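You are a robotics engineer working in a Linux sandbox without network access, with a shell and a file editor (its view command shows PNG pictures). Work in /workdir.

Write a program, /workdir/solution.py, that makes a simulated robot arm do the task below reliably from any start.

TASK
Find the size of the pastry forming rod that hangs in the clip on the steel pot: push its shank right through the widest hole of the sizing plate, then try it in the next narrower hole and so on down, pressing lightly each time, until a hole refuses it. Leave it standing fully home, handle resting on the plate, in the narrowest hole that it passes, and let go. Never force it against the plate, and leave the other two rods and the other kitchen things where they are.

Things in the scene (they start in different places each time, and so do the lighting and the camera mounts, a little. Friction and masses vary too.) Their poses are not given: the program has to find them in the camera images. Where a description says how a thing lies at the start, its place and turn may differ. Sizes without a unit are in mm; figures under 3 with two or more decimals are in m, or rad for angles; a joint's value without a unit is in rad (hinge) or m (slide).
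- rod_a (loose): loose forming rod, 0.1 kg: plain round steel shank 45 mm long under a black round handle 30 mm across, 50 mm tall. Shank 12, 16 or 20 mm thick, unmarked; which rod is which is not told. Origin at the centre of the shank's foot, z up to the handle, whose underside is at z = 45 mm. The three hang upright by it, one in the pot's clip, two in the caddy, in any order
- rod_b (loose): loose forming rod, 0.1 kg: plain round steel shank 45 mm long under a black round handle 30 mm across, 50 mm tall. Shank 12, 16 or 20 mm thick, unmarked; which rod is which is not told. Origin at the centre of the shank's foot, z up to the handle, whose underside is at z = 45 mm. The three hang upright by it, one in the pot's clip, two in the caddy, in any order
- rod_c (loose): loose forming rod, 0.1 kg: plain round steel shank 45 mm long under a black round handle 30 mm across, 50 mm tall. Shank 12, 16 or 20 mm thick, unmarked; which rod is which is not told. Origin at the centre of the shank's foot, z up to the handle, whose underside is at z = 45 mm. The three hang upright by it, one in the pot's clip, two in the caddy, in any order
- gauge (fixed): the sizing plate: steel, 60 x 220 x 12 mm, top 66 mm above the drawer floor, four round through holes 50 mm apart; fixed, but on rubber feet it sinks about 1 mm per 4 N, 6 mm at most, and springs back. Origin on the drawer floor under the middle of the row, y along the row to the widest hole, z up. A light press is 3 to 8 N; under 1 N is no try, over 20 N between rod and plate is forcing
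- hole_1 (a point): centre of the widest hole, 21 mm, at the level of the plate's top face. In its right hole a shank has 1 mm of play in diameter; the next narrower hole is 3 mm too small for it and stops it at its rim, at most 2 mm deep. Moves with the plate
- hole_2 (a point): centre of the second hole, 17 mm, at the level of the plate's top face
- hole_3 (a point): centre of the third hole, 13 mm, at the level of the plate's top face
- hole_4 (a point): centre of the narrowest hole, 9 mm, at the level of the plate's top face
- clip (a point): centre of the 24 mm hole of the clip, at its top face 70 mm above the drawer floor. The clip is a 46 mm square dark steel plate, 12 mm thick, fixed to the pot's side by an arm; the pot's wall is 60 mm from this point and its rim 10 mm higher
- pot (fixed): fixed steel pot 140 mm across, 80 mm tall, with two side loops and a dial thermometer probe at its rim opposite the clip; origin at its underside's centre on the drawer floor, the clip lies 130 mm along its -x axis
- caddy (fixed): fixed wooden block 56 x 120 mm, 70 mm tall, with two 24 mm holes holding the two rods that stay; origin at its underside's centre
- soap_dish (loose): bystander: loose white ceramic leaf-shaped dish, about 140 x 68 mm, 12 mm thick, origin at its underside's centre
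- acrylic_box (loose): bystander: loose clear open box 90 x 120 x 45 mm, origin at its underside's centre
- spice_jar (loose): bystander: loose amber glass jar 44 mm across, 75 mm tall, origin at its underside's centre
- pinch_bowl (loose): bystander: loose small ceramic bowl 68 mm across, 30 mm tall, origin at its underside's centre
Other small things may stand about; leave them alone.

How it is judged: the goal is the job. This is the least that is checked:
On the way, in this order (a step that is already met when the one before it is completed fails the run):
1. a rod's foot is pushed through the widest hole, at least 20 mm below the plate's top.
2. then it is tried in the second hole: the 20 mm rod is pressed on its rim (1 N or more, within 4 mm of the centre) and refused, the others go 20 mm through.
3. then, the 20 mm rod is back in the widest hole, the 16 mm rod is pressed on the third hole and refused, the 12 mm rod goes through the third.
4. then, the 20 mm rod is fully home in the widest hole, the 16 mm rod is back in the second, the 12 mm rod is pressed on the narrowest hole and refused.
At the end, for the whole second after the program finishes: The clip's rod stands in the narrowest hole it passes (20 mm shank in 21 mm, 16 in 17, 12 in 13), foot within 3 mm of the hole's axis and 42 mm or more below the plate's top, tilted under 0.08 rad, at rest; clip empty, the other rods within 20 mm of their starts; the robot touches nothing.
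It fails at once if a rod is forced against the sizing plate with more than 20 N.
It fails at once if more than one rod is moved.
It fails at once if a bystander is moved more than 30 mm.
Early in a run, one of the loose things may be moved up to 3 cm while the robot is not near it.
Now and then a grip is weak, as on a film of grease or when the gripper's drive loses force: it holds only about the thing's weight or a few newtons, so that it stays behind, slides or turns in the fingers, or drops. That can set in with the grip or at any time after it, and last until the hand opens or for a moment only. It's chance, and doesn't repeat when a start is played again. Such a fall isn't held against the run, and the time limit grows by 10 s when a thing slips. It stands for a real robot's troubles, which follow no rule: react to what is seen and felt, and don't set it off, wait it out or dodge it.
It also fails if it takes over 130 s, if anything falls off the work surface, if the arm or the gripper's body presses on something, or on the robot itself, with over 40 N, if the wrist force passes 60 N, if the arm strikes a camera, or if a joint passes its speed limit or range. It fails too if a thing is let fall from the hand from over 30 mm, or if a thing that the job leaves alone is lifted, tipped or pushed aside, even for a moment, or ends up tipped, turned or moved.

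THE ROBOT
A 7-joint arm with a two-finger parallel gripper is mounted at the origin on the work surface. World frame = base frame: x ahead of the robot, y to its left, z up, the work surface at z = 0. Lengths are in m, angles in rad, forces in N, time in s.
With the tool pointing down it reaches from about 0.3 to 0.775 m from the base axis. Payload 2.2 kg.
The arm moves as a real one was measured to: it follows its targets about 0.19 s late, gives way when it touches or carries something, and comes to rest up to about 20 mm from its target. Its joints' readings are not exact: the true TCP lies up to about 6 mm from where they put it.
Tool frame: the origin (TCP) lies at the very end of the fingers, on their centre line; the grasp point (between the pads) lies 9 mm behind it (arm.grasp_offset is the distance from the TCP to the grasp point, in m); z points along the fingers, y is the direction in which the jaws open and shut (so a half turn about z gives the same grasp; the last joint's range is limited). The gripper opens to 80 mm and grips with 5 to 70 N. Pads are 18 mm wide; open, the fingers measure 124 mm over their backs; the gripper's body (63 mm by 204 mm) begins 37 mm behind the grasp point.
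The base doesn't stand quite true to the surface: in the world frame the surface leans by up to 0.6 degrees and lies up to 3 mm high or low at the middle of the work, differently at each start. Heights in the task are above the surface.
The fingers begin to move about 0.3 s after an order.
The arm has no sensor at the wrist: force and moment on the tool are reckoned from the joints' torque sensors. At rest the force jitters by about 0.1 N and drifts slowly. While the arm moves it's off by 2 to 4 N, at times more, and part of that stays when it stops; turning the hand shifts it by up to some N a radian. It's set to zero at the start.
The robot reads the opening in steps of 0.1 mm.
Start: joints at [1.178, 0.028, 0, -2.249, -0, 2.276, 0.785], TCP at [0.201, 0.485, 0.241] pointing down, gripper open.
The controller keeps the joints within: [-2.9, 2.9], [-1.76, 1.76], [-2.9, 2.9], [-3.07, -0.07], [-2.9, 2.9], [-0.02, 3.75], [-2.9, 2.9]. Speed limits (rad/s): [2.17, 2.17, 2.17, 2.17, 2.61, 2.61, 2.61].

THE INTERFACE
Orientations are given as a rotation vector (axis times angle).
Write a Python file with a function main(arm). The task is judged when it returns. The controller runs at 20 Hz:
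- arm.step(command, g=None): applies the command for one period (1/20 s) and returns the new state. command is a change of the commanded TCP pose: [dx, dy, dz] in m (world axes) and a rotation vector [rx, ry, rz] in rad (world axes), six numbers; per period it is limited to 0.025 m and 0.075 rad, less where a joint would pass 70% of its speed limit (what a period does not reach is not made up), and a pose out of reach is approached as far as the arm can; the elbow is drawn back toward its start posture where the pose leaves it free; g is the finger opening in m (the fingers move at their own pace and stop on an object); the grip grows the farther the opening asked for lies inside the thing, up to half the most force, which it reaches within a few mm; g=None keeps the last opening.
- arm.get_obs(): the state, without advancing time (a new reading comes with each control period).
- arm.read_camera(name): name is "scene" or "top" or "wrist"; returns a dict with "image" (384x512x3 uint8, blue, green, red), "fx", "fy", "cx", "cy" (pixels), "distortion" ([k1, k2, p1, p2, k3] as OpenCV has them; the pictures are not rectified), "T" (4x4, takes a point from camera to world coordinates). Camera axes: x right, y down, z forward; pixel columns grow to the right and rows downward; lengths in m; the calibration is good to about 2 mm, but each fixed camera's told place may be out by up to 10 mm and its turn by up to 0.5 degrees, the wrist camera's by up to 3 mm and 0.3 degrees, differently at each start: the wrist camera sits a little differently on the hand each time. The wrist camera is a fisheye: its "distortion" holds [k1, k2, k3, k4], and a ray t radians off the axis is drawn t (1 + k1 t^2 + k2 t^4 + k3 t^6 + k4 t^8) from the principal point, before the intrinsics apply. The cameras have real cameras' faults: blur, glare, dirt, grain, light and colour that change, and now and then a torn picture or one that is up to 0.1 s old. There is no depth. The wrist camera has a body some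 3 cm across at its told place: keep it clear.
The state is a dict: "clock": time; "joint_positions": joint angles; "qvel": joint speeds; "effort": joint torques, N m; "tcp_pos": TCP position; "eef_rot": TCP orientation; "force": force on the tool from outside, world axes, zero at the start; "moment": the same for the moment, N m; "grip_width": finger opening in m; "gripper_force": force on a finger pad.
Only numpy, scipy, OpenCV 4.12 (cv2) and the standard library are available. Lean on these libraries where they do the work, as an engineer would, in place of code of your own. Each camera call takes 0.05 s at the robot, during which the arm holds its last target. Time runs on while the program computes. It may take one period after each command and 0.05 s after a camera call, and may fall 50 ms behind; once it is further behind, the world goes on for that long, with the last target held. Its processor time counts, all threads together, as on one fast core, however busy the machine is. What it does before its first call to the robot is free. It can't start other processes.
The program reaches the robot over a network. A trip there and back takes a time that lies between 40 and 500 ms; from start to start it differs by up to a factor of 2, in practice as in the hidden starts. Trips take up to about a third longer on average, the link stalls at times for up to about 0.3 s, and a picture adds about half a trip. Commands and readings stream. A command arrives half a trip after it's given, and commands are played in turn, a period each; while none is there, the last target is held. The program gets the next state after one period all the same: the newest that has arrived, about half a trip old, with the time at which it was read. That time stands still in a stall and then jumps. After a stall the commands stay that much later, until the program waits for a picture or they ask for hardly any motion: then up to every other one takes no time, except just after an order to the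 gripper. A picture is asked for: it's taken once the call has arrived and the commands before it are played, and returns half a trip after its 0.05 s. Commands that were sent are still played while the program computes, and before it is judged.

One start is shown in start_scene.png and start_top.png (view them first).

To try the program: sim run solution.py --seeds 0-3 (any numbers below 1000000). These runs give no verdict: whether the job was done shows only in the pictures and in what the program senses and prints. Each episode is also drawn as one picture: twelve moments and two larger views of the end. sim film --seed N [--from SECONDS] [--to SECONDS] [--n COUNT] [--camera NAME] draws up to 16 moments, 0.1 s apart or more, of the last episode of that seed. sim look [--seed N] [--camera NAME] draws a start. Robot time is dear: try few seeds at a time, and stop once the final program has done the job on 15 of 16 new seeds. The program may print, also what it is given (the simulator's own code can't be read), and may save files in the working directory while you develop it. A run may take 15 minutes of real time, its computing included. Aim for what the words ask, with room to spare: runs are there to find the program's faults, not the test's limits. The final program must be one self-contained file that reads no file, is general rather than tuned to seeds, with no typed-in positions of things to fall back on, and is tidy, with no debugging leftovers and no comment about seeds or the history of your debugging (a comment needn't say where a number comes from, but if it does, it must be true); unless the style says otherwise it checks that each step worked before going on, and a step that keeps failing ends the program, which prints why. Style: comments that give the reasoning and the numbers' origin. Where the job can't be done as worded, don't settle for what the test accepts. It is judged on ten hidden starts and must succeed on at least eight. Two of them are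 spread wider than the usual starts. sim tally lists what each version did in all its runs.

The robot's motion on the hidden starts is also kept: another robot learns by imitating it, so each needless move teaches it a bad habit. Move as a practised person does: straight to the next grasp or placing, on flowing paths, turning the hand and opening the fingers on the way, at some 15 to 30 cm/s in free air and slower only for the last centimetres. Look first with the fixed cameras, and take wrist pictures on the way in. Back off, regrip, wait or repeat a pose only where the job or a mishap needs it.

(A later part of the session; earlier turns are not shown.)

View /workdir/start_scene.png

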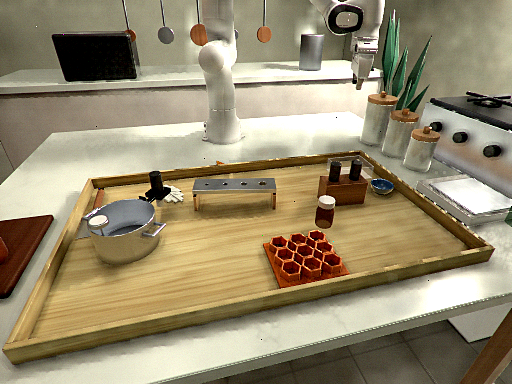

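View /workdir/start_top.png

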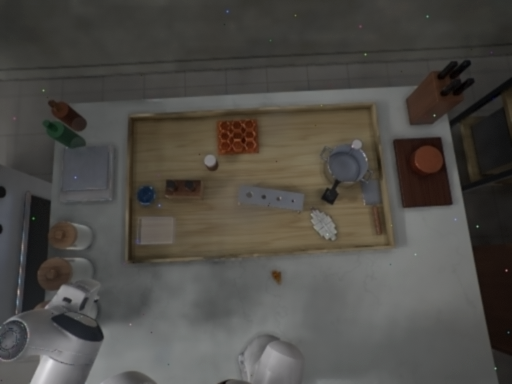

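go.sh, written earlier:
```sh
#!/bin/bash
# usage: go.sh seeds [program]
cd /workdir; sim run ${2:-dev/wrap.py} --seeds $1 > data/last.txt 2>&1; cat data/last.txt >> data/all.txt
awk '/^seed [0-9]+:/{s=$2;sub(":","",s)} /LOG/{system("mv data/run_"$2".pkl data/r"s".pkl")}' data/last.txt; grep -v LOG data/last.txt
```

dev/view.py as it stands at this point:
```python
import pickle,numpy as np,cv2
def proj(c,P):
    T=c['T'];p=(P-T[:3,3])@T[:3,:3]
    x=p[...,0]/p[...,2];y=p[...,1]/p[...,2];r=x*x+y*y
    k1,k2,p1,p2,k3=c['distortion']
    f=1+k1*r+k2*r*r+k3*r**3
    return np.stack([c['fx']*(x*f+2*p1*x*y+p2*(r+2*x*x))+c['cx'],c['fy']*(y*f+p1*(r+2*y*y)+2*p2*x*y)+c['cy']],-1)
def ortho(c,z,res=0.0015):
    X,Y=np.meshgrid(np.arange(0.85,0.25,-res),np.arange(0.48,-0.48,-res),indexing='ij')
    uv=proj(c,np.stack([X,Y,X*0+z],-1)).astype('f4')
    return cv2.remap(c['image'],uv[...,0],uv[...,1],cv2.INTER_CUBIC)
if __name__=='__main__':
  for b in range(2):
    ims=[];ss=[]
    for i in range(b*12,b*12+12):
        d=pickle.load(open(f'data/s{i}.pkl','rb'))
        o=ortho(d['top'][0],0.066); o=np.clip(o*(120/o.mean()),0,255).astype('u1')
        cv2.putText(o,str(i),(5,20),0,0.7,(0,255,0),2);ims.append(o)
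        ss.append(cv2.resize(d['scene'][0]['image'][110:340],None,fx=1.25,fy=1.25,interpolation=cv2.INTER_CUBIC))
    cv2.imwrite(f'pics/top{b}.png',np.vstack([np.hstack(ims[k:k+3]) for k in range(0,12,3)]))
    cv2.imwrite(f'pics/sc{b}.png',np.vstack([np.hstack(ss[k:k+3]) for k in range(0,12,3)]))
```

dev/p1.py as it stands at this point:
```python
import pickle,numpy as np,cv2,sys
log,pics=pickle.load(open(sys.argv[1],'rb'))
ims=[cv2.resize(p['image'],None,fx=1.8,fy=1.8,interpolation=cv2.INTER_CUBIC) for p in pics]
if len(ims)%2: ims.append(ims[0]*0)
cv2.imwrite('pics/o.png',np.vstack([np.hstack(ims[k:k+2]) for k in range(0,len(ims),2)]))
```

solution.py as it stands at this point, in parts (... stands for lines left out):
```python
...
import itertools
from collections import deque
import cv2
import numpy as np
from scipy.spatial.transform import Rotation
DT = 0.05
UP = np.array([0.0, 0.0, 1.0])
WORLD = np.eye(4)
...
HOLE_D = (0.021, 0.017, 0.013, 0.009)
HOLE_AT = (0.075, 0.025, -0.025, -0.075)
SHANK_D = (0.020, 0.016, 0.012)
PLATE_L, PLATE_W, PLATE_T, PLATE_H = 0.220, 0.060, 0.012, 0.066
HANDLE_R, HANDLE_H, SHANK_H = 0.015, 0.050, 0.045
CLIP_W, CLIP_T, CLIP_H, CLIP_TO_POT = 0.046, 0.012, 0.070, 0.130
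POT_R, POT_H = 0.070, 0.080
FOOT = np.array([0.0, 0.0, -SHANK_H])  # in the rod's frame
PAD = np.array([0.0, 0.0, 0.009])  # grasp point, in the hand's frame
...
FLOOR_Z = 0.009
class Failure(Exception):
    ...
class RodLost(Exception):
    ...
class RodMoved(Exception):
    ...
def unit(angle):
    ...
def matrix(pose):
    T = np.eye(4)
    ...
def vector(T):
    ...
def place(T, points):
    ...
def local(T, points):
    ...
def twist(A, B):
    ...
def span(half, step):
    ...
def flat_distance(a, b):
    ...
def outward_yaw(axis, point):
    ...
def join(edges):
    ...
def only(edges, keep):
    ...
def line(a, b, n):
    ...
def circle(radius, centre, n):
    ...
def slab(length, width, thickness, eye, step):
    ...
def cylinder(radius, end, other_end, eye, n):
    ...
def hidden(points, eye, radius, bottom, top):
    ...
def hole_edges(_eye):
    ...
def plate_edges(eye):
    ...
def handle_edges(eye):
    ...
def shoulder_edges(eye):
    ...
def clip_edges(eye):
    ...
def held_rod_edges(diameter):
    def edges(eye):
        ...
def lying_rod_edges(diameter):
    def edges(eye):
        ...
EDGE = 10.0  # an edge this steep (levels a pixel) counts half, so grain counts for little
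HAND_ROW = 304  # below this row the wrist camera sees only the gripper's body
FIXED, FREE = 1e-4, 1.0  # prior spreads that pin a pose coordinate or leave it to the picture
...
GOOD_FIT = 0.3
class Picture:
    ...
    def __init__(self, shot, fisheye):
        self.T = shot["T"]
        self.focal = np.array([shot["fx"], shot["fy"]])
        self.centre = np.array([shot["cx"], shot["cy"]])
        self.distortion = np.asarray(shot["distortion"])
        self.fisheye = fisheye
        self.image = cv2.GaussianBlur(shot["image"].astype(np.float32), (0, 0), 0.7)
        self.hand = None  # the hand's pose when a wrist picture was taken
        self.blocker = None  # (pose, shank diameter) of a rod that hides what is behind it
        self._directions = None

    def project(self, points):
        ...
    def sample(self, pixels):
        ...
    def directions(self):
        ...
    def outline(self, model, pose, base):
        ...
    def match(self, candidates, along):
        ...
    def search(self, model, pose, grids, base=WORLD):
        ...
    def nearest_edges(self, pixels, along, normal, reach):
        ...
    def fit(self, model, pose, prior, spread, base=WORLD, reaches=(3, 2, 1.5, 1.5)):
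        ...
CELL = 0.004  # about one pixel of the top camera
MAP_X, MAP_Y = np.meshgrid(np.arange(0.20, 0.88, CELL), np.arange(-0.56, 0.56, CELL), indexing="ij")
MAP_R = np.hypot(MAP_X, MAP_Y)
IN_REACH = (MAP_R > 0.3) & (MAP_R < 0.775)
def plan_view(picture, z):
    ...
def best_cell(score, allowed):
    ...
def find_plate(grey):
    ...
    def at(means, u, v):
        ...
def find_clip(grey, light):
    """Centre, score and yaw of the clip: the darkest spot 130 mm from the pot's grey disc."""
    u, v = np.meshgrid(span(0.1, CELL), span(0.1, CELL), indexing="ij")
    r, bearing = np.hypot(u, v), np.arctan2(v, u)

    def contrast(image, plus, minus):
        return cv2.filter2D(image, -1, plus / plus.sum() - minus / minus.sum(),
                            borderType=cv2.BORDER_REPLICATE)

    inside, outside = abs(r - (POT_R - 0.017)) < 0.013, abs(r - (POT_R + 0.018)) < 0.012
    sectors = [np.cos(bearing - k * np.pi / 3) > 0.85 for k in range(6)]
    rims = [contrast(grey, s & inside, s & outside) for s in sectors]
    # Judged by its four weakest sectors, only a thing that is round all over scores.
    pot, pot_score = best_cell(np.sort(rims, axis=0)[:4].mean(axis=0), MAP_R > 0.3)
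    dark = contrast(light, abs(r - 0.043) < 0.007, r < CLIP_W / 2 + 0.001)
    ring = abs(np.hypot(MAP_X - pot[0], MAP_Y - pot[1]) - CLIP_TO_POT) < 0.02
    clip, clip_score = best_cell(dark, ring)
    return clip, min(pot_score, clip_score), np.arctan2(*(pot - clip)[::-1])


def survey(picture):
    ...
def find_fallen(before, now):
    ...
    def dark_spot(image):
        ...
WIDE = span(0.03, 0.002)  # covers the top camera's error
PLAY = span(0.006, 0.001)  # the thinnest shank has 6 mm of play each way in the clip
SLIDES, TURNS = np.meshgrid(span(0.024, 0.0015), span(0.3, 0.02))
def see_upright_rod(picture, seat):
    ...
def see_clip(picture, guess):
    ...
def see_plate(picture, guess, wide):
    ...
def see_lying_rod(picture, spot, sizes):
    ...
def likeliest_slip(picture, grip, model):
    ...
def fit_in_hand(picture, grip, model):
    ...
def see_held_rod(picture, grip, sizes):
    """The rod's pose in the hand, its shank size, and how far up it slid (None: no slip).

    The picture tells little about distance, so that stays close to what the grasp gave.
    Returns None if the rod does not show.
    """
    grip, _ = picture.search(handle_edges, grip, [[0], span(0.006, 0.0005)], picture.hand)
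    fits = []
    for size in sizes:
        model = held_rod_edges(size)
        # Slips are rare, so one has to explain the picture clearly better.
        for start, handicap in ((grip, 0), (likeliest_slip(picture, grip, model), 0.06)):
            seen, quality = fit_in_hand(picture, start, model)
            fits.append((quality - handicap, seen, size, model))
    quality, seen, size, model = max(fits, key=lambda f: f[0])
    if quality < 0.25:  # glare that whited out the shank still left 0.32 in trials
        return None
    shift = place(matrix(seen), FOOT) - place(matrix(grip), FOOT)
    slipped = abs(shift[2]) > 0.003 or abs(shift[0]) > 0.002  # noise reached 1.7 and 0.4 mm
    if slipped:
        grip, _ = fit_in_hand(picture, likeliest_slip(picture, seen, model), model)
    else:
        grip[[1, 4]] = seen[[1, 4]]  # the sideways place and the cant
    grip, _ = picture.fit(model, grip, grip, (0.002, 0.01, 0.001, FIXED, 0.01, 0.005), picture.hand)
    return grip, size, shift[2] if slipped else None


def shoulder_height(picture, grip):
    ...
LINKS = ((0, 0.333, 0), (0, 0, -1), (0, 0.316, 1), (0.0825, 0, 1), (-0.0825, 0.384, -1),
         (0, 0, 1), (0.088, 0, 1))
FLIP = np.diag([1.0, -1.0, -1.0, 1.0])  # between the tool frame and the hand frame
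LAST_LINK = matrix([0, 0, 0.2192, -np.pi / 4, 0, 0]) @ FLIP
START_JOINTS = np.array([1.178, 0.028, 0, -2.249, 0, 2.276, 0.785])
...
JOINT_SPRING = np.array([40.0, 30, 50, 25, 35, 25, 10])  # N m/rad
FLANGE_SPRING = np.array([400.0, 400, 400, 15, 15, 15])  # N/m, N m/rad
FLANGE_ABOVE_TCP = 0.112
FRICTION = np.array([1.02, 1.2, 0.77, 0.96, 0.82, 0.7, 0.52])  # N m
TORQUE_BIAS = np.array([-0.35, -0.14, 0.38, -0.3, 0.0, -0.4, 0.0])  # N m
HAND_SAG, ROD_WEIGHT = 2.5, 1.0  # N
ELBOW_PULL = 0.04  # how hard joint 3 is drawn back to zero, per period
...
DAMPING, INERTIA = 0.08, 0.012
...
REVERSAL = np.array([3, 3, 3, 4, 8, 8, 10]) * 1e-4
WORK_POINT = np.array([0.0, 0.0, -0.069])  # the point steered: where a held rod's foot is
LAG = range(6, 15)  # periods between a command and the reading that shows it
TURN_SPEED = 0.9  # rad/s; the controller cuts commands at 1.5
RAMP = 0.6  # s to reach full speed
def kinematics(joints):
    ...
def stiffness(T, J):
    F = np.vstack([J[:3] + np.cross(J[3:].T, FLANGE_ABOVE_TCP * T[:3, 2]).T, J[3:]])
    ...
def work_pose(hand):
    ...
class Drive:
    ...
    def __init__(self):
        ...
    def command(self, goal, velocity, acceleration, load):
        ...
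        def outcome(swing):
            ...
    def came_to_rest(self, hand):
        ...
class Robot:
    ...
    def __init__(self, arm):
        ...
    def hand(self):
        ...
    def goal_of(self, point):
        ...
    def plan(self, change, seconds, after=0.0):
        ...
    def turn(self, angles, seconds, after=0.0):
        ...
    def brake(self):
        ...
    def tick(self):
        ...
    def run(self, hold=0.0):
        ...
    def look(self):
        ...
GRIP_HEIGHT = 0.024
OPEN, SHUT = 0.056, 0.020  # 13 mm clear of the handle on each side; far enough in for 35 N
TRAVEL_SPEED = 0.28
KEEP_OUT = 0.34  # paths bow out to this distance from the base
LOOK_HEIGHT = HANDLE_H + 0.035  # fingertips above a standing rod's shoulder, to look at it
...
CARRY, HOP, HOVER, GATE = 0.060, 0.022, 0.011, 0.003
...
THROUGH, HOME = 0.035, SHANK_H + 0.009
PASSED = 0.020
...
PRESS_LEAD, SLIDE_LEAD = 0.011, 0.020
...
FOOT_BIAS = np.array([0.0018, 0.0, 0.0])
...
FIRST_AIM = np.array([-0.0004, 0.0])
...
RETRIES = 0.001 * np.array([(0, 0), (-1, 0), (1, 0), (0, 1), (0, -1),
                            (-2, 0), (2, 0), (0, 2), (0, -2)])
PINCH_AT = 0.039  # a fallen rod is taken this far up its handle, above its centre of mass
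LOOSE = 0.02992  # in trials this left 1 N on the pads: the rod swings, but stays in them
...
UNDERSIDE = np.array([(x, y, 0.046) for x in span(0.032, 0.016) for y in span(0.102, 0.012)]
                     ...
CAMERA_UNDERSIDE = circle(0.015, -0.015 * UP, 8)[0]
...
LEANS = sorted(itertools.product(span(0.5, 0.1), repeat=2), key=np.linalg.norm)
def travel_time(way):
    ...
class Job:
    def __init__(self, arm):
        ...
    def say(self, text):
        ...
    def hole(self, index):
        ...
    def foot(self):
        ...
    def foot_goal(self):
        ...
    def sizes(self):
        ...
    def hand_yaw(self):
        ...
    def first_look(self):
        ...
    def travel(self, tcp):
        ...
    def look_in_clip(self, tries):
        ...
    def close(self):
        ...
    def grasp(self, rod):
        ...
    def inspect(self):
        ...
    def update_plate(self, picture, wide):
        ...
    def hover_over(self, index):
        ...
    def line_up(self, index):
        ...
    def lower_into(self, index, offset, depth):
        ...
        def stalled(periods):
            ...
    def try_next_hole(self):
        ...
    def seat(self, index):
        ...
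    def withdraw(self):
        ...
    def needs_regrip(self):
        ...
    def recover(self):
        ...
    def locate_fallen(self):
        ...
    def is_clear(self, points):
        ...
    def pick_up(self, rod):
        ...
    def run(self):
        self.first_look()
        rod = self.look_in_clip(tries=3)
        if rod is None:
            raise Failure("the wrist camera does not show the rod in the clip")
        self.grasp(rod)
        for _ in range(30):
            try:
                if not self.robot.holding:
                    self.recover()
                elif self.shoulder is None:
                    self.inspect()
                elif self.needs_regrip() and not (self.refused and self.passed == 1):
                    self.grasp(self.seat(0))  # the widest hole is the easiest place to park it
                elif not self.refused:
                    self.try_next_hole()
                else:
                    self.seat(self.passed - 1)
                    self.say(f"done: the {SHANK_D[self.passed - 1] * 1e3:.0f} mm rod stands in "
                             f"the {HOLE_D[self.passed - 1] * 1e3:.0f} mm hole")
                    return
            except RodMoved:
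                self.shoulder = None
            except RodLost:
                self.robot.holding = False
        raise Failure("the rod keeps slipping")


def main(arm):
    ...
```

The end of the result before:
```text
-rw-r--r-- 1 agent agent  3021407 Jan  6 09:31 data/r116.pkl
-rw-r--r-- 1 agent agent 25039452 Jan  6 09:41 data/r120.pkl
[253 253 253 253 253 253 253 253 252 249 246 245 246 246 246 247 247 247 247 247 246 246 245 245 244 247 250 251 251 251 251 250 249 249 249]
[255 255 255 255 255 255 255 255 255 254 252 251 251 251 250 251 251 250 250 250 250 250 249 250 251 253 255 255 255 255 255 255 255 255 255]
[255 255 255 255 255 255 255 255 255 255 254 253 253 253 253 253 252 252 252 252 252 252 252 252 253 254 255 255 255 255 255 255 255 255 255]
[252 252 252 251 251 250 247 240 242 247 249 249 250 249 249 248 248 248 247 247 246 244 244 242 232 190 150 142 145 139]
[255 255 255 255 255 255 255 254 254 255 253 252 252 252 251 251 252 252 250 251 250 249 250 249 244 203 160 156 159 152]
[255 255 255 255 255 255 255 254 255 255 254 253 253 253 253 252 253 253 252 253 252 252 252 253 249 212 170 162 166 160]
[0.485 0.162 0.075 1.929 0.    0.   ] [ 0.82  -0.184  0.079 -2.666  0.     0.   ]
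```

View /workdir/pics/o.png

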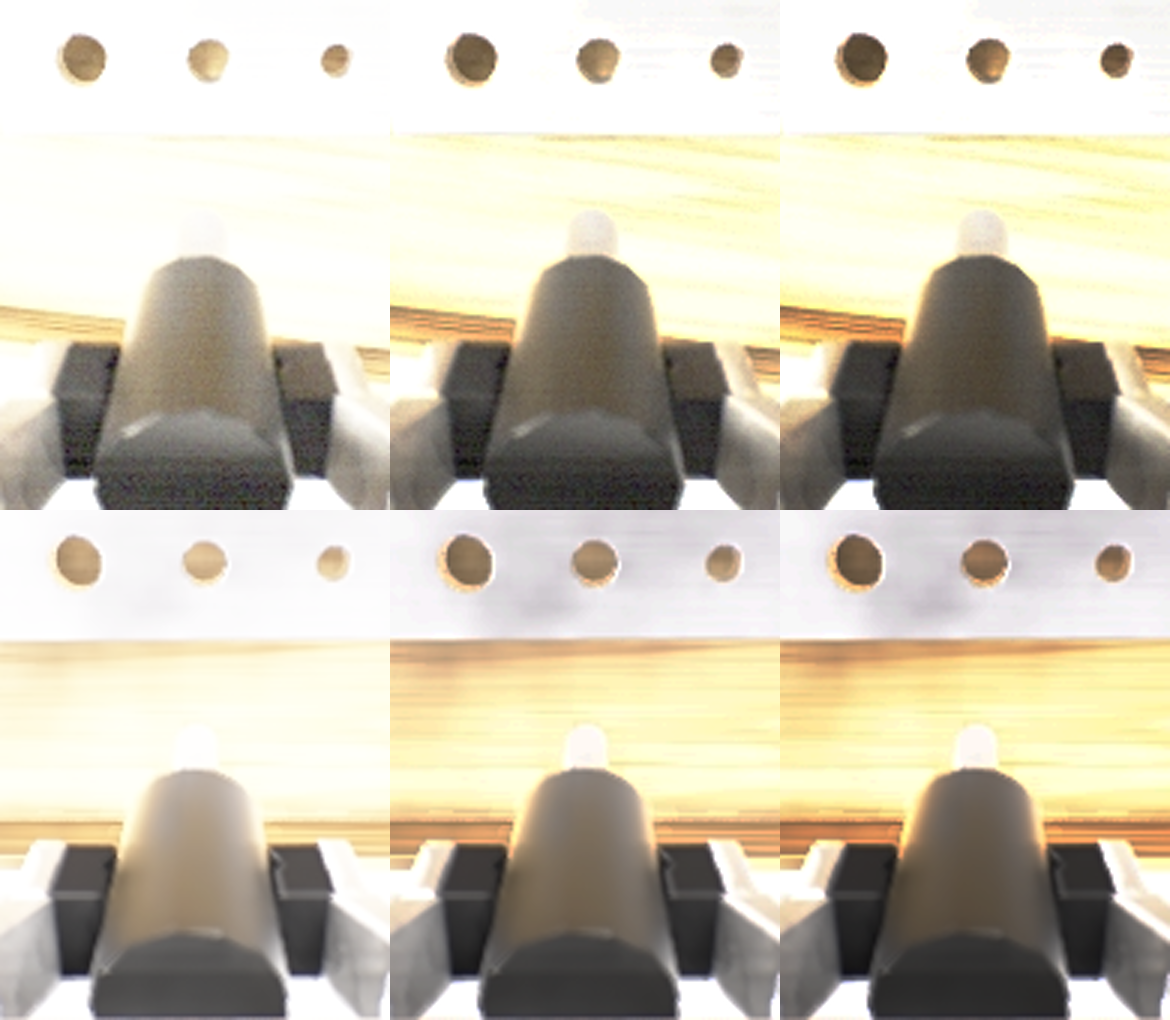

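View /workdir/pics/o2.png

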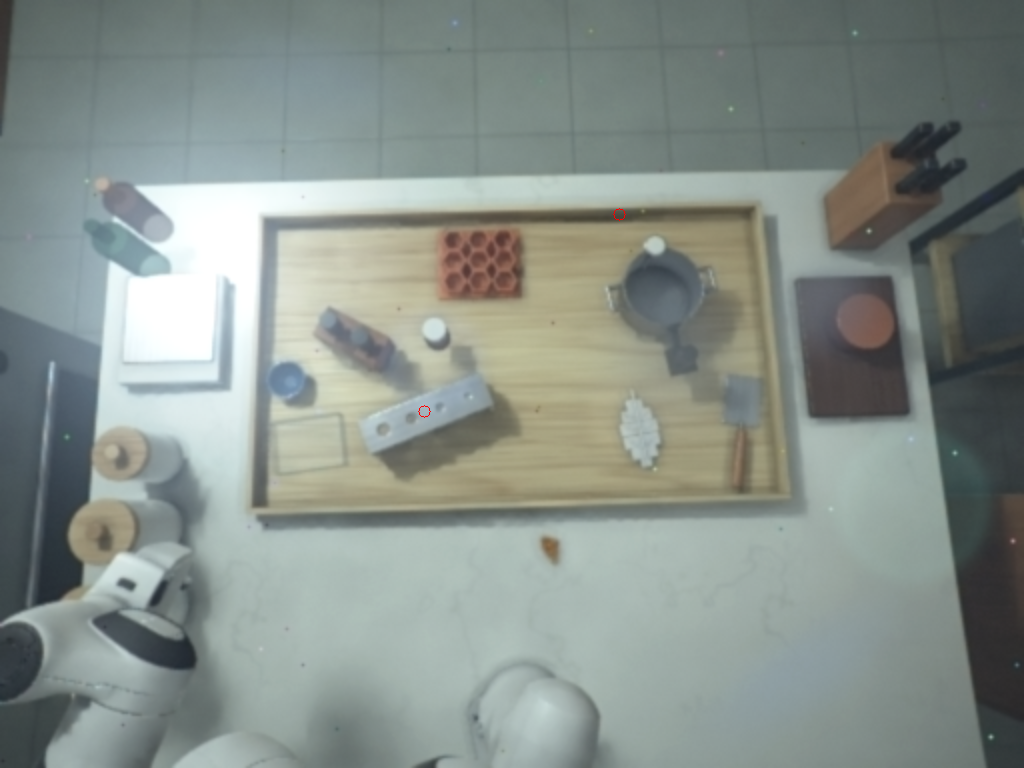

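```bash
cd /workdir && cat dev/cap.py; cat > dev/cap3.py <<'E'
import pickle,time
def main(arm):
    t='%d'%(time.time()*1000%1e8);c=arm.read_camera('top');print('LOG',t);pickle.dump(([],[dict(c,name='top')]),open('/workdir/data/run_%s.pkl'%t,'wb'))
E
dev/go.sh 200-239 dev/cap3.py | grep -c ran; python3 - <<'E'
import pickle
d=pickle.load(open('data/s3.pkl','rb'));print(type(d),d.keys() if isinstance(d,dict) else len(d))
E
```

```text
import pickle, os, time, numpy as np
def main(arm):
    d={'obs':arm.get_obs()}
    for n in ['scene','top']:
        c=arm.read_camera(n); d.setdefault(n,[]).append(c)
    t='%d'%int(time.time()*1000); print(t)
    pickle.dump(d,open('/workdir/data/cap_%s.pkl'%t,'wb'))
40
<class 'dict'> dict_keys(['obs', 'scene', 'top'])
```

```bash
cd /workdir && cat > dev/sv.py <<'E'
import pickle,numpy as np,sys,cv2,glob,re
sys.path.insert(0,'.');import solution as S
from solution import *
def tops():
    for i in range(24):
        d=pickle.load(open(f'data/s{i}.pkl','rb'))
        if 'top' in d: yield i,d['top'][0]
    for i in (24,25,26,27,109,116,120,*range(200,240)):
        yield i,[p for p in pickle.load(open(f'data/r{i}.pkl','rb'))[1] if p['name']=='top'][0]
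u, v = np.meshgrid(span(0.1, CELL), span(0.1, CELL), indexing="ij")
r, bearing = np.hypot(u, v), np.arctan2(v, u)
def contrast(image, plus, minus): return cv2.filter2D(image, -1, plus / plus.sum() - minus / minus.sum(),borderType=cv2.BORDER_REPLICATE)
sectors = [np.cos(bearing - k * np.pi / 3) > 0.85 for k in range(6)]
def two(score,ok,d=.05):
    a,s=best_cell(score,ok);return a,s,best_cell(score,ok&(np.hypot(MAP_X-a[0],MAP_Y-a[1])>d))[1]
if __name__=='__main__':
  tiles=[];M=[]
  for i,t in tops():
    pic=Picture(t,False);view=plan_view(pic,FLOOR_Z+PLATE_H);grey=view[...,0]-(view[...,1]+view[...,2])/2;light=view.mean(2)
    inside, outside = abs(r - (POT_R - 0.017)) < 0.013, abs(r - (POT_R + 0.018)) < 0.012
    pot,ps,p2=two(np.sort([contrast(grey,s&inside,s&outside) for s in sectors],axis=0)[:4].mean(0),MAP_R>.3,.08)
    ring = abs(np.hypot(MAP_X - pot[0], MAP_Y - pot[1]) - CLIP_TO_POT) < 0.02
    around,core=abs(r - 0.043) < 0.007, r < CLIP_W / 2 + 0.001
    V=[contrast(light,around,core)]
    for im in (light,light-grey,light-2*grey):V.append(np.sort([contrast(im,s&around,core) for s in sectors],axis=0)[1:4].mean(0))
    R=[two(x,ring) for x in V];M.append([x[2]/x[1] for x in R])
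    pl,cl=survey(pic);c,s,_=find_plate(grey)
    print(i,'plate %.2f pot %.2f/%.2f'%(s,ps,p2),*['%.2f/%.2f'%x[1:] for x in R],'r %.2f'%np.hypot(*R[2][0]),'d',[int(1e3*np.linalg.norm(x[0]-R[2][0])) for x in R])
    im=t['image'].copy()
    for x,c in ((cl[:3],(0,0,255)),(place(matrix(pl),np.array([.075,0,0])),(0,0,255)),(pl[:3],(255,0,0)),(np.r_[R[2][0],.075],(0,255,0))):cv2.circle(im,tuple(pic.project(x).round().astype(int).tolist()),3,c,1)
    im=im[80:280,110:420].copy();cv2.putText(im,str(i),(2,14),0,.5,(0,0,255));tiles.append(im)
  print(np.max(M,0),np.mean(M,0))
  T=tiles[-42:];cv2.imwrite('pics/o.png',np.vstack([np.hstack(T[k:k+6]) for k in range(0,42,6)]))
E
python3 dev/sv.py
```

View /workdir/pics/o.png

```text
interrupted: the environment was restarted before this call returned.
```

```text
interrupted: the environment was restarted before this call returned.
```

Call bash:
```json
{"restart": true}
```

```bash
cd /workdir; nproc; ls -la solution.py dev/old.py; python3 -m py_compile solution.py && echo compiles; timeout 20 sim tally | tail -8
```

```text
4
-rw-r--r-- 1 agent agent 53074 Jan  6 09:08 dev/old.py
-rw-r--r-- 1 agent agent 53541 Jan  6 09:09 solution.py
compiles
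version 11, dev/inj.py: 15 runs, on seeds 19-23; peak wrist force 34 N, highest fall 104 mm, largest shift of a thing to be left alone 15 mm
version 12, dev/piv.py: 2 runs, on seeds 20-21; peak wrist force 3 N, highest fall 98 mm, largest shift of a thing to be left alone 1 mm
version 13, dev/piv.py: 1 runs, on seeds 20; peak wrist force 3 N, highest fall 79 mm, largest shift of a thing to be left alone 1 mm
version 14, dev/wrap.py: 4 runs, on seeds 24-27; peak wrist force 6 N, highest fall 0 mm, largest shift of a thing to be left alone 0 mm
version 15, solution.py: 10 runs, on seeds 100-109; peak wrist force 6 N, highest fall 0 mm, largest shift of a thing to be left alone 0 mm
version 16, dev/short.py: 3 runs, on seeds 109,116,120; peak wrist force 7 N, highest fall 0 mm, largest shift of a thing to be left alone 0 mm
version 17, solution.py as it stands: 11 runs, on seeds 110-120; peak wrist force 6 N, highest fall 0 mm, largest shift of a thing to be left alone 0 mm
version 18, dev/cap3.py: 40 runs, on seeds 200-239; peak wrist force 0 N, highest fall 0 mm, largest shift of a thing to be left alone 0 mm
```

```bash
cd /workdir && cp solution.py dev/v17.py && python3 - <<'E'
s=open('solution.py').read()
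def rep(a,b):
    global s
    assert s.count(a)==1,a
    s=s.replace(a,b)
rep('''        self.image = cv2.GaussianBlur(shot["image"].astype(np.float32), (0, 0), 0.7)
''','''        image = shot["image"].astype(np.float32)
        if fisheye:
            # Overexposed, the shank differed from the wood by some 5 levels: stretch the highlights.
            image += 100 * np.exp((image - 255) / 15)
        self.image = cv2.GaussianBlur(image, (0, 0), 0.7)
''')
rep("best_cell(dark, ring)","best_cell(dark, ring & IN_REACH)")
rep("for _ in range(30):\n            try:","for _ in range(20):  # the job takes up to 6 rounds, a mishap up to 4 more\n            try:")
rep("  # glare that whited out the shank still left 0.32 in trials","  # below GOOD_FIT, since glare can white out the shank")
open('candidate.py','w').write(s)
E
for s in 116 120 121 122; do (timeout 500 sim run candidate.py --seeds $s > data/c$s.txt 2>&1 &) ; done
for i in $(seq 100); do sleep 5; pgrep -f "sim run candidate" >/dev/null || break; [ $i -ge 30 ] && break; done; tail -n 30 data/c1*.txt
```

```text
==> data/c116.txt <==

==> data/c120.txt <==

==> data/c121.txt <==

==> data/c122.txt <==
```

```bash
cd /workdir && for i in $(seq 66); do [ $(cat data/c1??.txt | grep -c "^seed .*: ") -ge 4 ] && break; sleep 5; done; tail -n 30 data/c1*.txt; pgrep -af "sim run" | head -4
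```

```text
==> data/c116.txt <==
seed 116: ran (35.18 s, 0.21 s of it while the program computed)
  peaks (forces smoothed over 0.04 s; joint_speed as a share of its limit): {'wrist_N': 5.22, 'joint_speed': 0.35}
  printed:
     12.1 s  the rod has slipped in the fingers: -4 mm, -0.01 rad
     17.4 s  21 mm hole: 20 mm deep at -0.6 N
     22.2 s  17 mm hole: 2 mm deep at 3.5 N
     30.8 s  21 mm hole: 48 mm deep at 2.7 N
     33.6 s  done: the 20 mm rod stands in the 21 mm hole
seed 116 drawn, picture: /workdir/pics/film_149_116.png
1 run

==> data/c120.txt <==
seed 120: ran (38.83 s, 0.12 s of it while the program computed)
  peaks (forces smoothed over 0.04 s; joint_speed as a share of its limit): {'wrist_N': 5.52, 'joint_speed': 0.37}
  printed:
     16.5 s  21 mm hole: 22 mm deep at 1.2 N
     22.3 s  17 mm hole: 22 mm deep at -1.5 N
     27.1 s  13 mm hole: 1 mm deep at 3.6 N
     34.2 s  17 mm hole: 47 mm deep at 3.9 N
     37.3 s  done: the 16 mm rod stands in the 17 mm hole

==> data/c121.txt <==

==> data/c122.txt <==
seed 122: ran (42.4 s, 0.21 s of it while the program computed)
  peaks (forces smoothed over 0.04 s; joint_speed as a share of its limit): {'wrist_N': 5.62, 'joint_speed': 0.34}
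  printed:
     16.0 s  21 mm hole: 23 mm deep at 0.4 N
     21.5 s  17 mm hole: 21 mm deep at 0.1 N
     27.0 s  13 mm hole: 22 mm deep at 0.7 N
     31.6 s  9 mm hole: 1 mm deep at 3.7 N
     38.1 s  13 mm hole: 47 mm deep at 5.1 N
     40.9 s  done: the 12 mm rod stands in the 13 mm hole
31424 timeout 500 sim run candidate.py --seeds 120
31428 timeout 500 sim run candidate.py --seeds 121
31430 timeout 500 sim run candidate.py --seeds 122
```

```bash
cd /workdir && for s in 123 124 125 126 127 128 129 130; do (timeout 440 sim run candidate.py --seeds $s > data/c$s.txt 2>&1 &) ; done
end=$(( $(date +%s) + 420 )); while [ $(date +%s) -lt $end ]; do [ $(cat data/c1??.txt | grep -c "^seed [0-9]*: ") -ge 12 ] && break; sleep 4; done; cat data/c121.txt data/c12[3-9].txt data/c130.txt | grep -v "drawn\|printed\|^1 run" | sed 's/(forces.*limit)//'
```

View /workdir/pics/film_149_116.png

```text
seed 121: ran (42.26 s, 0.1 s of it while the program computed)
  peaks : {'wrist_N': 5.66, 'joint_speed': 0.33}
     15.9 s  21 mm hole: 21 mm deep at 0.9 N
     21.2 s  17 mm hole: 21 mm deep at -0.3 N
     26.7 s  13 mm hole: 21 mm deep at 0.9 N
     31.4 s  9 mm hole: 2 mm deep at 3.9 N
     38.0 s  13 mm hole: 47 mm deep at 3.8 N
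     40.7 s  done: the 12 mm rod stands in the 13 mm hole
seed 123: ran (13.6 s, 0.22 s of it while the program computed)
  peaks : {'wrist_N': 1.77, 'joint_speed': 0.36}
    Stopped: the wrist camera does not show both the rod and the plate
seed 124: ran (34.77 s, 0.2 s of it while the program computed)
  peaks : {'wrist_N': 5.73, 'joint_speed': 0.36}
     15.2 s  21 mm hole: 22 mm deep at 0.2 N
     20.4 s  17 mm hole: 23 mm deep at 0.1 N
     24.7 s  13 mm hole: 1 mm deep at 4.7 N
     30.6 s  17 mm hole: 47 mm deep at 7.2 N
     33.3 s  done: the 16 mm rod stands in the 17 mm hole
seed 125: ran (34.22 s, 0.08 s of it while the program computed)
  peaks : {'wrist_N': 5.53, 'joint_speed': 0.36}
     14.9 s  21 mm hole: 23 mm deep at 0.3 N
     19.8 s  17 mm hole: 22 mm deep at 0.9 N
     24.2 s  13 mm hole: 3 mm deep at 3.6 N
     30.1 s  17 mm hole: 48 mm deep at 3.5 N
     32.8 s  done: the 16 mm rod stands in the 17 mm hole
seed 126: ran (32.23 s, 0.16 s of it while the program computed)
  peaks : {'wrist_N': 5.29, 'joint_speed': 0.37}
     16.4 s  21 mm hole: 20 mm deep at -0.8 N
     21.1 s  17 mm hole: 3 mm deep at 3.5 N
     27.9 s  21 mm hole: 49 mm deep at 4.3 N
     30.7 s  done: the 20 mm rod stands in the 21 mm hole
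seed 127: ran (37.78 s, 0.09 s of it while the program computed)
  peaks : {'wrist_N': 5.27, 'joint_speed': 0.35}
     14.1 s  21 mm hole: 21 mm deep at 0.5 N
     19.0 s  17 mm hole: 22 mm deep at 1.4 N
     23.9 s  13 mm hole: 22 mm deep at 0.8 N
     27.9 s  9 mm hole: -0 mm deep at 3.6 N
     33.7 s  13 mm hole: 46 mm deep at 6.0 N
     36.3 s  done: the 12 mm rod stands in the 13 mm hole
seed 128: ran (42.39 s, 0.15 s of it while the program computed)
  peaks : {'wrist_N': 5.38, 'joint_speed': 0.37}
     16.1 s  21 mm hole: 23 mm deep at -0.5 N
     21.1 s  17 mm hole: 21 mm deep at 0.5 N
     26.5 s  13 mm hole: 20 mm deep at 1.4 N
     31.6 s  9 mm hole: 2 mm deep at 3.5 N
     38.2 s  13 mm hole: 47 mm deep at 3.6 N
     40.9 s  done: the 12 mm rod stands in the 13 mm hole
seed 129: ran (29.74 s, 0.1 s of it while the program computed)
  peaks : {'wrist_N': 6.02, 'joint_speed': 0.32}
     14.6 s  21 mm hole: 23 mm deep at 0.7 N
     19.3 s  17 mm hole: 4 mm deep at 3.5 N
     25.6 s  21 mm hole: 50 mm deep at 3.7 N
     28.3 s  done: the 20 mm rod stands in the 21 mm hole
seed 130: ran (33.86 s, 0.12 s of it while the program computed)
  peaks : {'wrist_N': 5.39, 'joint_speed': 0.34}
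     14.5 s  21 mm hole: 4 mm deep at 5.6 N
     18.7 s  21 mm hole: 22 mm deep at 2.5 N
     23.1 s  17 mm hole: 2 mm deep at 4.0 N
     29.7 s  21 mm hole: 48 mm deep at 3.9 N
     32.4 s  done: the 20 mm rod stands in the 21 mm hole
```

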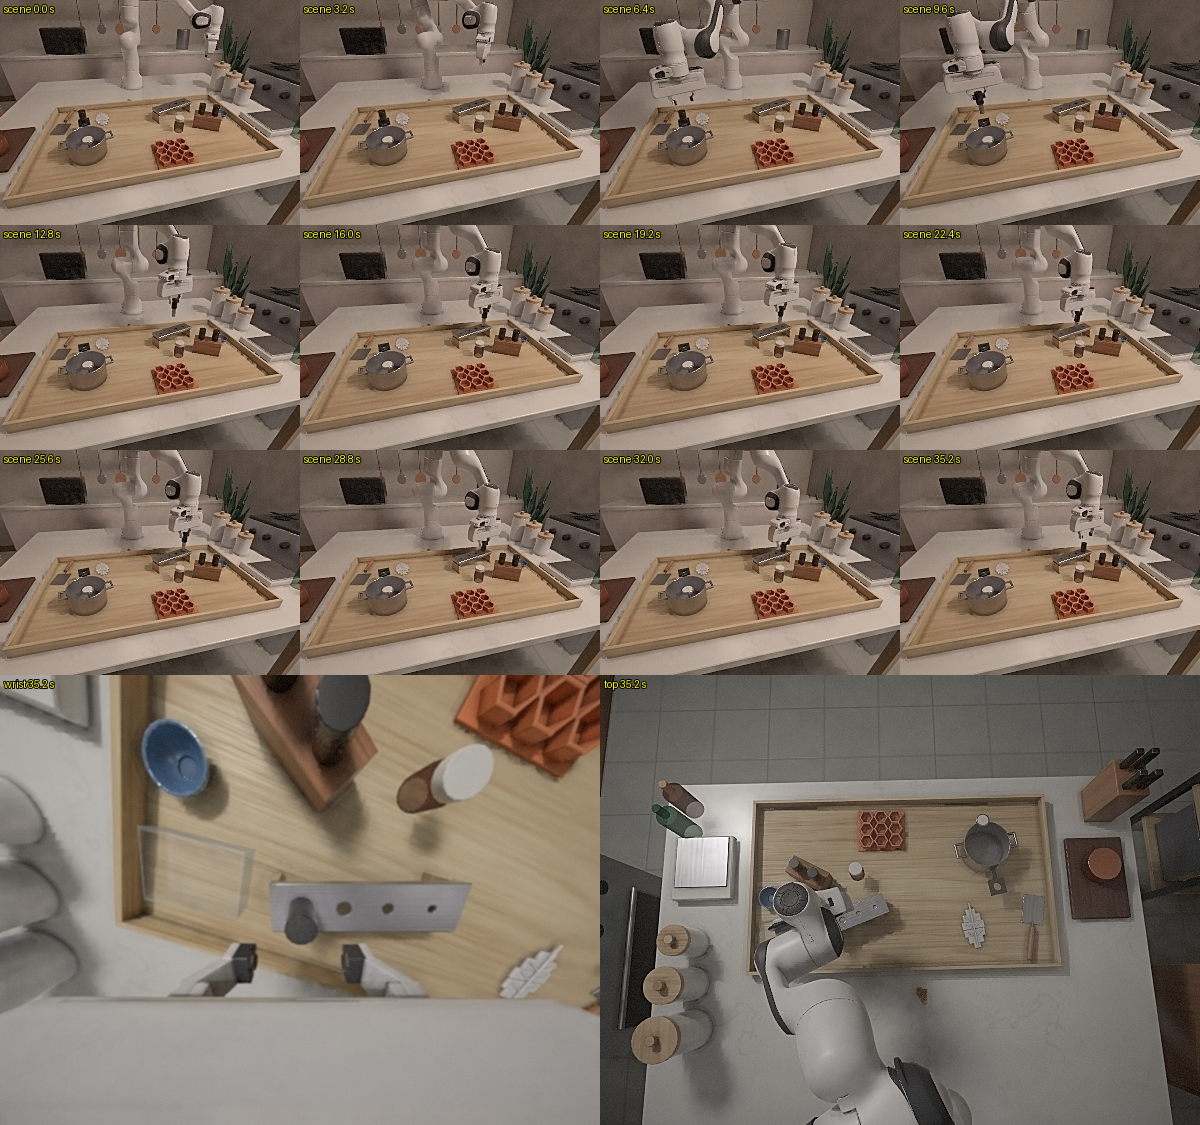

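```bash
cd /workdir && cp candidate.py solution.py && cp pics/film_*_123.png pics/f123.png
for s in 131 132 133 134 135 136; do (timeout 270 sim run solution.py --seeds $s > data/d$s.txt 2>&1 &) ; done
timeout 120 dev/go.sh 123 dev/short.py
timeout 30 python3 - <<'E'
import pickle,numpy as np,sys,cv2
sys.path[:0]=['.','dev'];import solution as S,v17 as O
log,pics=pickle.load(open('data/r123.pkl','rb'))
r=S.Robot.__new__(S.Robot);r.obs=pics[0]['obs'];m=np.linalg.inv(r.hand)@pics[0]['T']
P=[p for p in pics if p['grip'] is not None]
for M in (S,O):
  for p in P[:3]:
    pic=M.Picture(p,True);pic.hand=pic.T@np.linalg.inv(m);a=M.see_held_rod(pic,p['grip'].copy(),M.SHANK_D)
    print(M.__name__,a and a[1:],M.see_plate(pic,p['plate'].copy(),True),p['plate'].round(3))
cv2.imwrite('pics/o.png',np.hstack([pics[1]['image'],P[0]['image']]))
E
```

View /workdir/pics/o.png

```text
seed 123: ran (20.12 s, 0.67 s of it while the program computed)
  peaks (forces smoothed over 0.04 s; joint_speed as a share of its limit): {'wrist_N': 1.68, 'joint_speed': 0.36}
  printed:
            see_held_rod (array([ 0.0004, -0.    , -0.0229, -0.0029, -0.0022,  0.0072]), 0.012, None)
            see_held_rod (array([ 0.0006, -0.0001, -0.0225, -0.0029, -0.0012,  0.0076]), 0.012, None)
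    Stopped: cannot bring the rod over hole 1
seed 123 drawn, picture: /workdir/pics/film_161_123.png
1 run
solution (0.012, None) None [ 0.626  0.338  0.075  2.658  0.    -0.   ]
solution (0.012, None) [ 6.36676972e-01  3.33295199e-01  7.05804872e-02  2.65662610e+00
  2.87312927e-05 -1.57050100e-04] [ 0.626  0.338  0.075  2.658  0.    -0.   ]
solution (0.012, None) None [ 0.637  0.333  0.071  2.657  0.    -0.   ]
v17 (0.012, None) None [ 0.626  0.338  0.075  2.658  0.    -0.   ]
v17 (0.012, None) None [ 0.626  0.338  0.075  2.658  0.    -0.   ]
v17 (0.012, None) None [ 0.637  0.333  0.071  2.657  0.    -0.   ]
```

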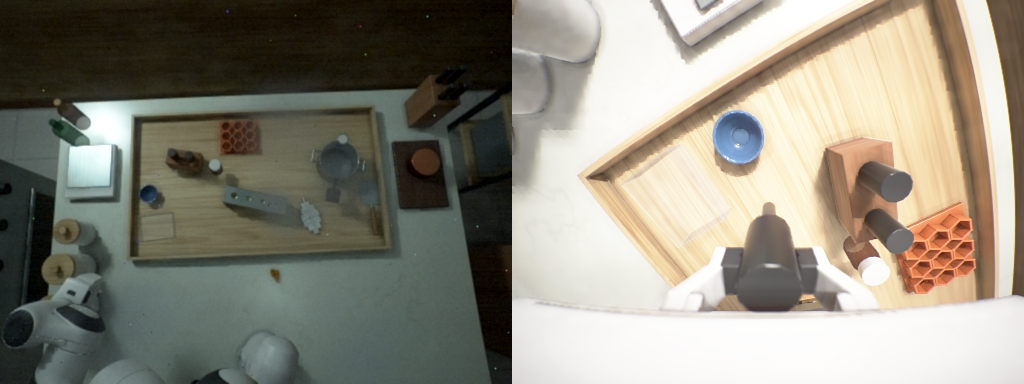

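```bash
cd /workdir && end=$(( $(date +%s) + 150 )); while [ $(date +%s) -lt $end ]; do [ $(cat data/d13?.txt | grep -c "^seed [0-9]*: ") -ge 6 ] && break; sleep 3; done; cat data/d13?.txt | grep -v "drawn\|printed\|^1 run" | sed 's/(forces.*limit)//'; cmp solution.py candidate.py && echo same; grep -nE "seed|pickle|open\(|TODO" solution.py; timeout 15 sim tally | tail -4
```

```text
seed 131: ran (35.92 s, 0.15 s of it while the program computed)
  peaks : {'wrist_N': 4.73, 'joint_speed': 0.35}
     14.9 s  21 mm hole: 21 mm deep at 1.1 N
     20.1 s  17 mm hole: 27 mm deep at 1.2 N
     24.4 s  13 mm hole: 1 mm deep at 4.3 N
     31.7 s  17 mm hole: 47 mm deep at 2.4 N
     34.5 s  done: the 16 mm rod stands in the 17 mm hole
seed 132: ran (40.37 s, 0.16 s of it while the program computed)
  peaks : {'wrist_N': 5.05, 'joint_speed': 0.4}
     17.5 s  21 mm hole: 25 mm deep at -0.9 N
     23.2 s  17 mm hole: 23 mm deep at -0.3 N
     28.0 s  13 mm hole: 2 mm deep at 3.5 N
     35.9 s  17 mm hole: 48 mm deep at 2.9 N
     38.8 s  done: the 16 mm rod stands in the 17 mm hole
seed 133: ran (40.49 s, 0.16 s of it while the program computed)
  peaks : {'wrist_N': 4.95, 'joint_speed': 0.37}
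     15.2 s  21 mm hole: 21 mm deep at -0.5 N
     20.4 s  17 mm hole: 21 mm deep at -0.2 N
     25.7 s  13 mm hole: 21 mm deep at 1.3 N
     30.1 s  9 mm hole: 1 mm deep at 3.8 N
     36.4 s  13 mm hole: 47 mm deep at 3.5 N
     39.0 s  done: the 12 mm rod stands in the 13 mm hole
seed 134: ran (29.07 s, 0.19 s of it while the program computed)
  peaks : {'wrist_N': 6.22, 'joint_speed': 0.33}
     14.5 s  21 mm hole: 22 mm deep at -0.1 N
     18.9 s  17 mm hole: 2 mm deep at 3.6 N
     24.8 s  21 mm hole: 47 mm deep at 6.0 N
     27.5 s  done: the 20 mm rod stands in the 21 mm hole
seed 135: ran (51.36 s, 0.42 s of it while the program computed)
  peaks : {'wrist_N': 5.43, 'joint_speed': 0.38}
     16.4 s  21 mm hole: 22 mm deep at 0.4 N
     21.3 s  17 mm hole: 3 mm deep at 3.7 N
     28.3 s  21 mm hole: 51 mm deep at 4.8 N
     33.1 s  the rod has left the fingers
     47.0 s  21 mm hole: 46 mm deep at 4.4 N
     49.9 s  done: the 20 mm rod stands in the 21 mm hole
seed 136: ran (32.31 s, 0.2 s of it while the program computed)
  peaks : {'wrist_N': 5.94, 'joint_speed': 0.35}
     16.3 s  21 mm hole: 23 mm deep at 0.5 N
     21.1 s  17 mm hole: 2 mm deep at 4.2 N
     27.9 s  21 mm hole: 48 mm deep at 5.1 N
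     30.8 s  done: the 20 mm rod stands in the 21 mm hole
same
version 16, dev/short.py: 4 runs, on seeds 109,116,120,123; peak wrist force 7 N, highest fall 0 mm, largest shift of a thing to be left alone 0 mm
version 17, solution.py: 11 runs, on seeds 110-120; peak wrist force 6 N, highest fall 0 mm, largest shift of a thing to be left alone 0 mm
version 18, dev/cap3.py: 40 runs, on seeds 200-239; peak wrist force 0 N, highest fall 0 mm, largest shift of a thing to be left alone 0 mm
version 19, solution.py as it stands: 18 runs, on seeds 116,120-136; peak wrist force 6 N, highest fall 0 mm, largest shift of a thing to be left alone 0 mm
```

```bash
cd /workdir && cp pics/film_*_135.png pics/f135.png
```

View /workdir/pics/f135.png

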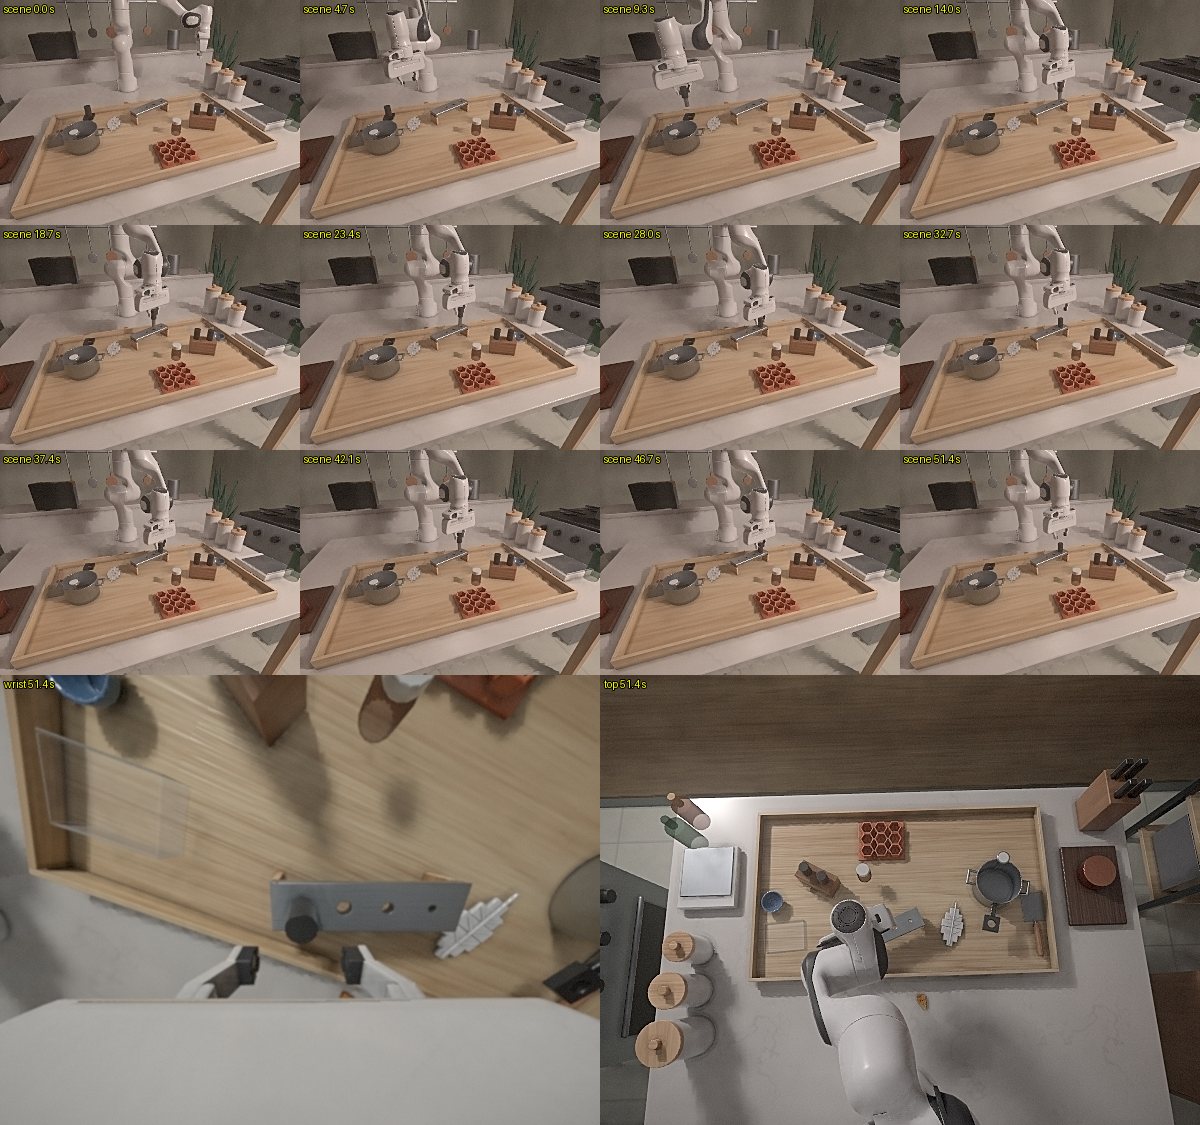

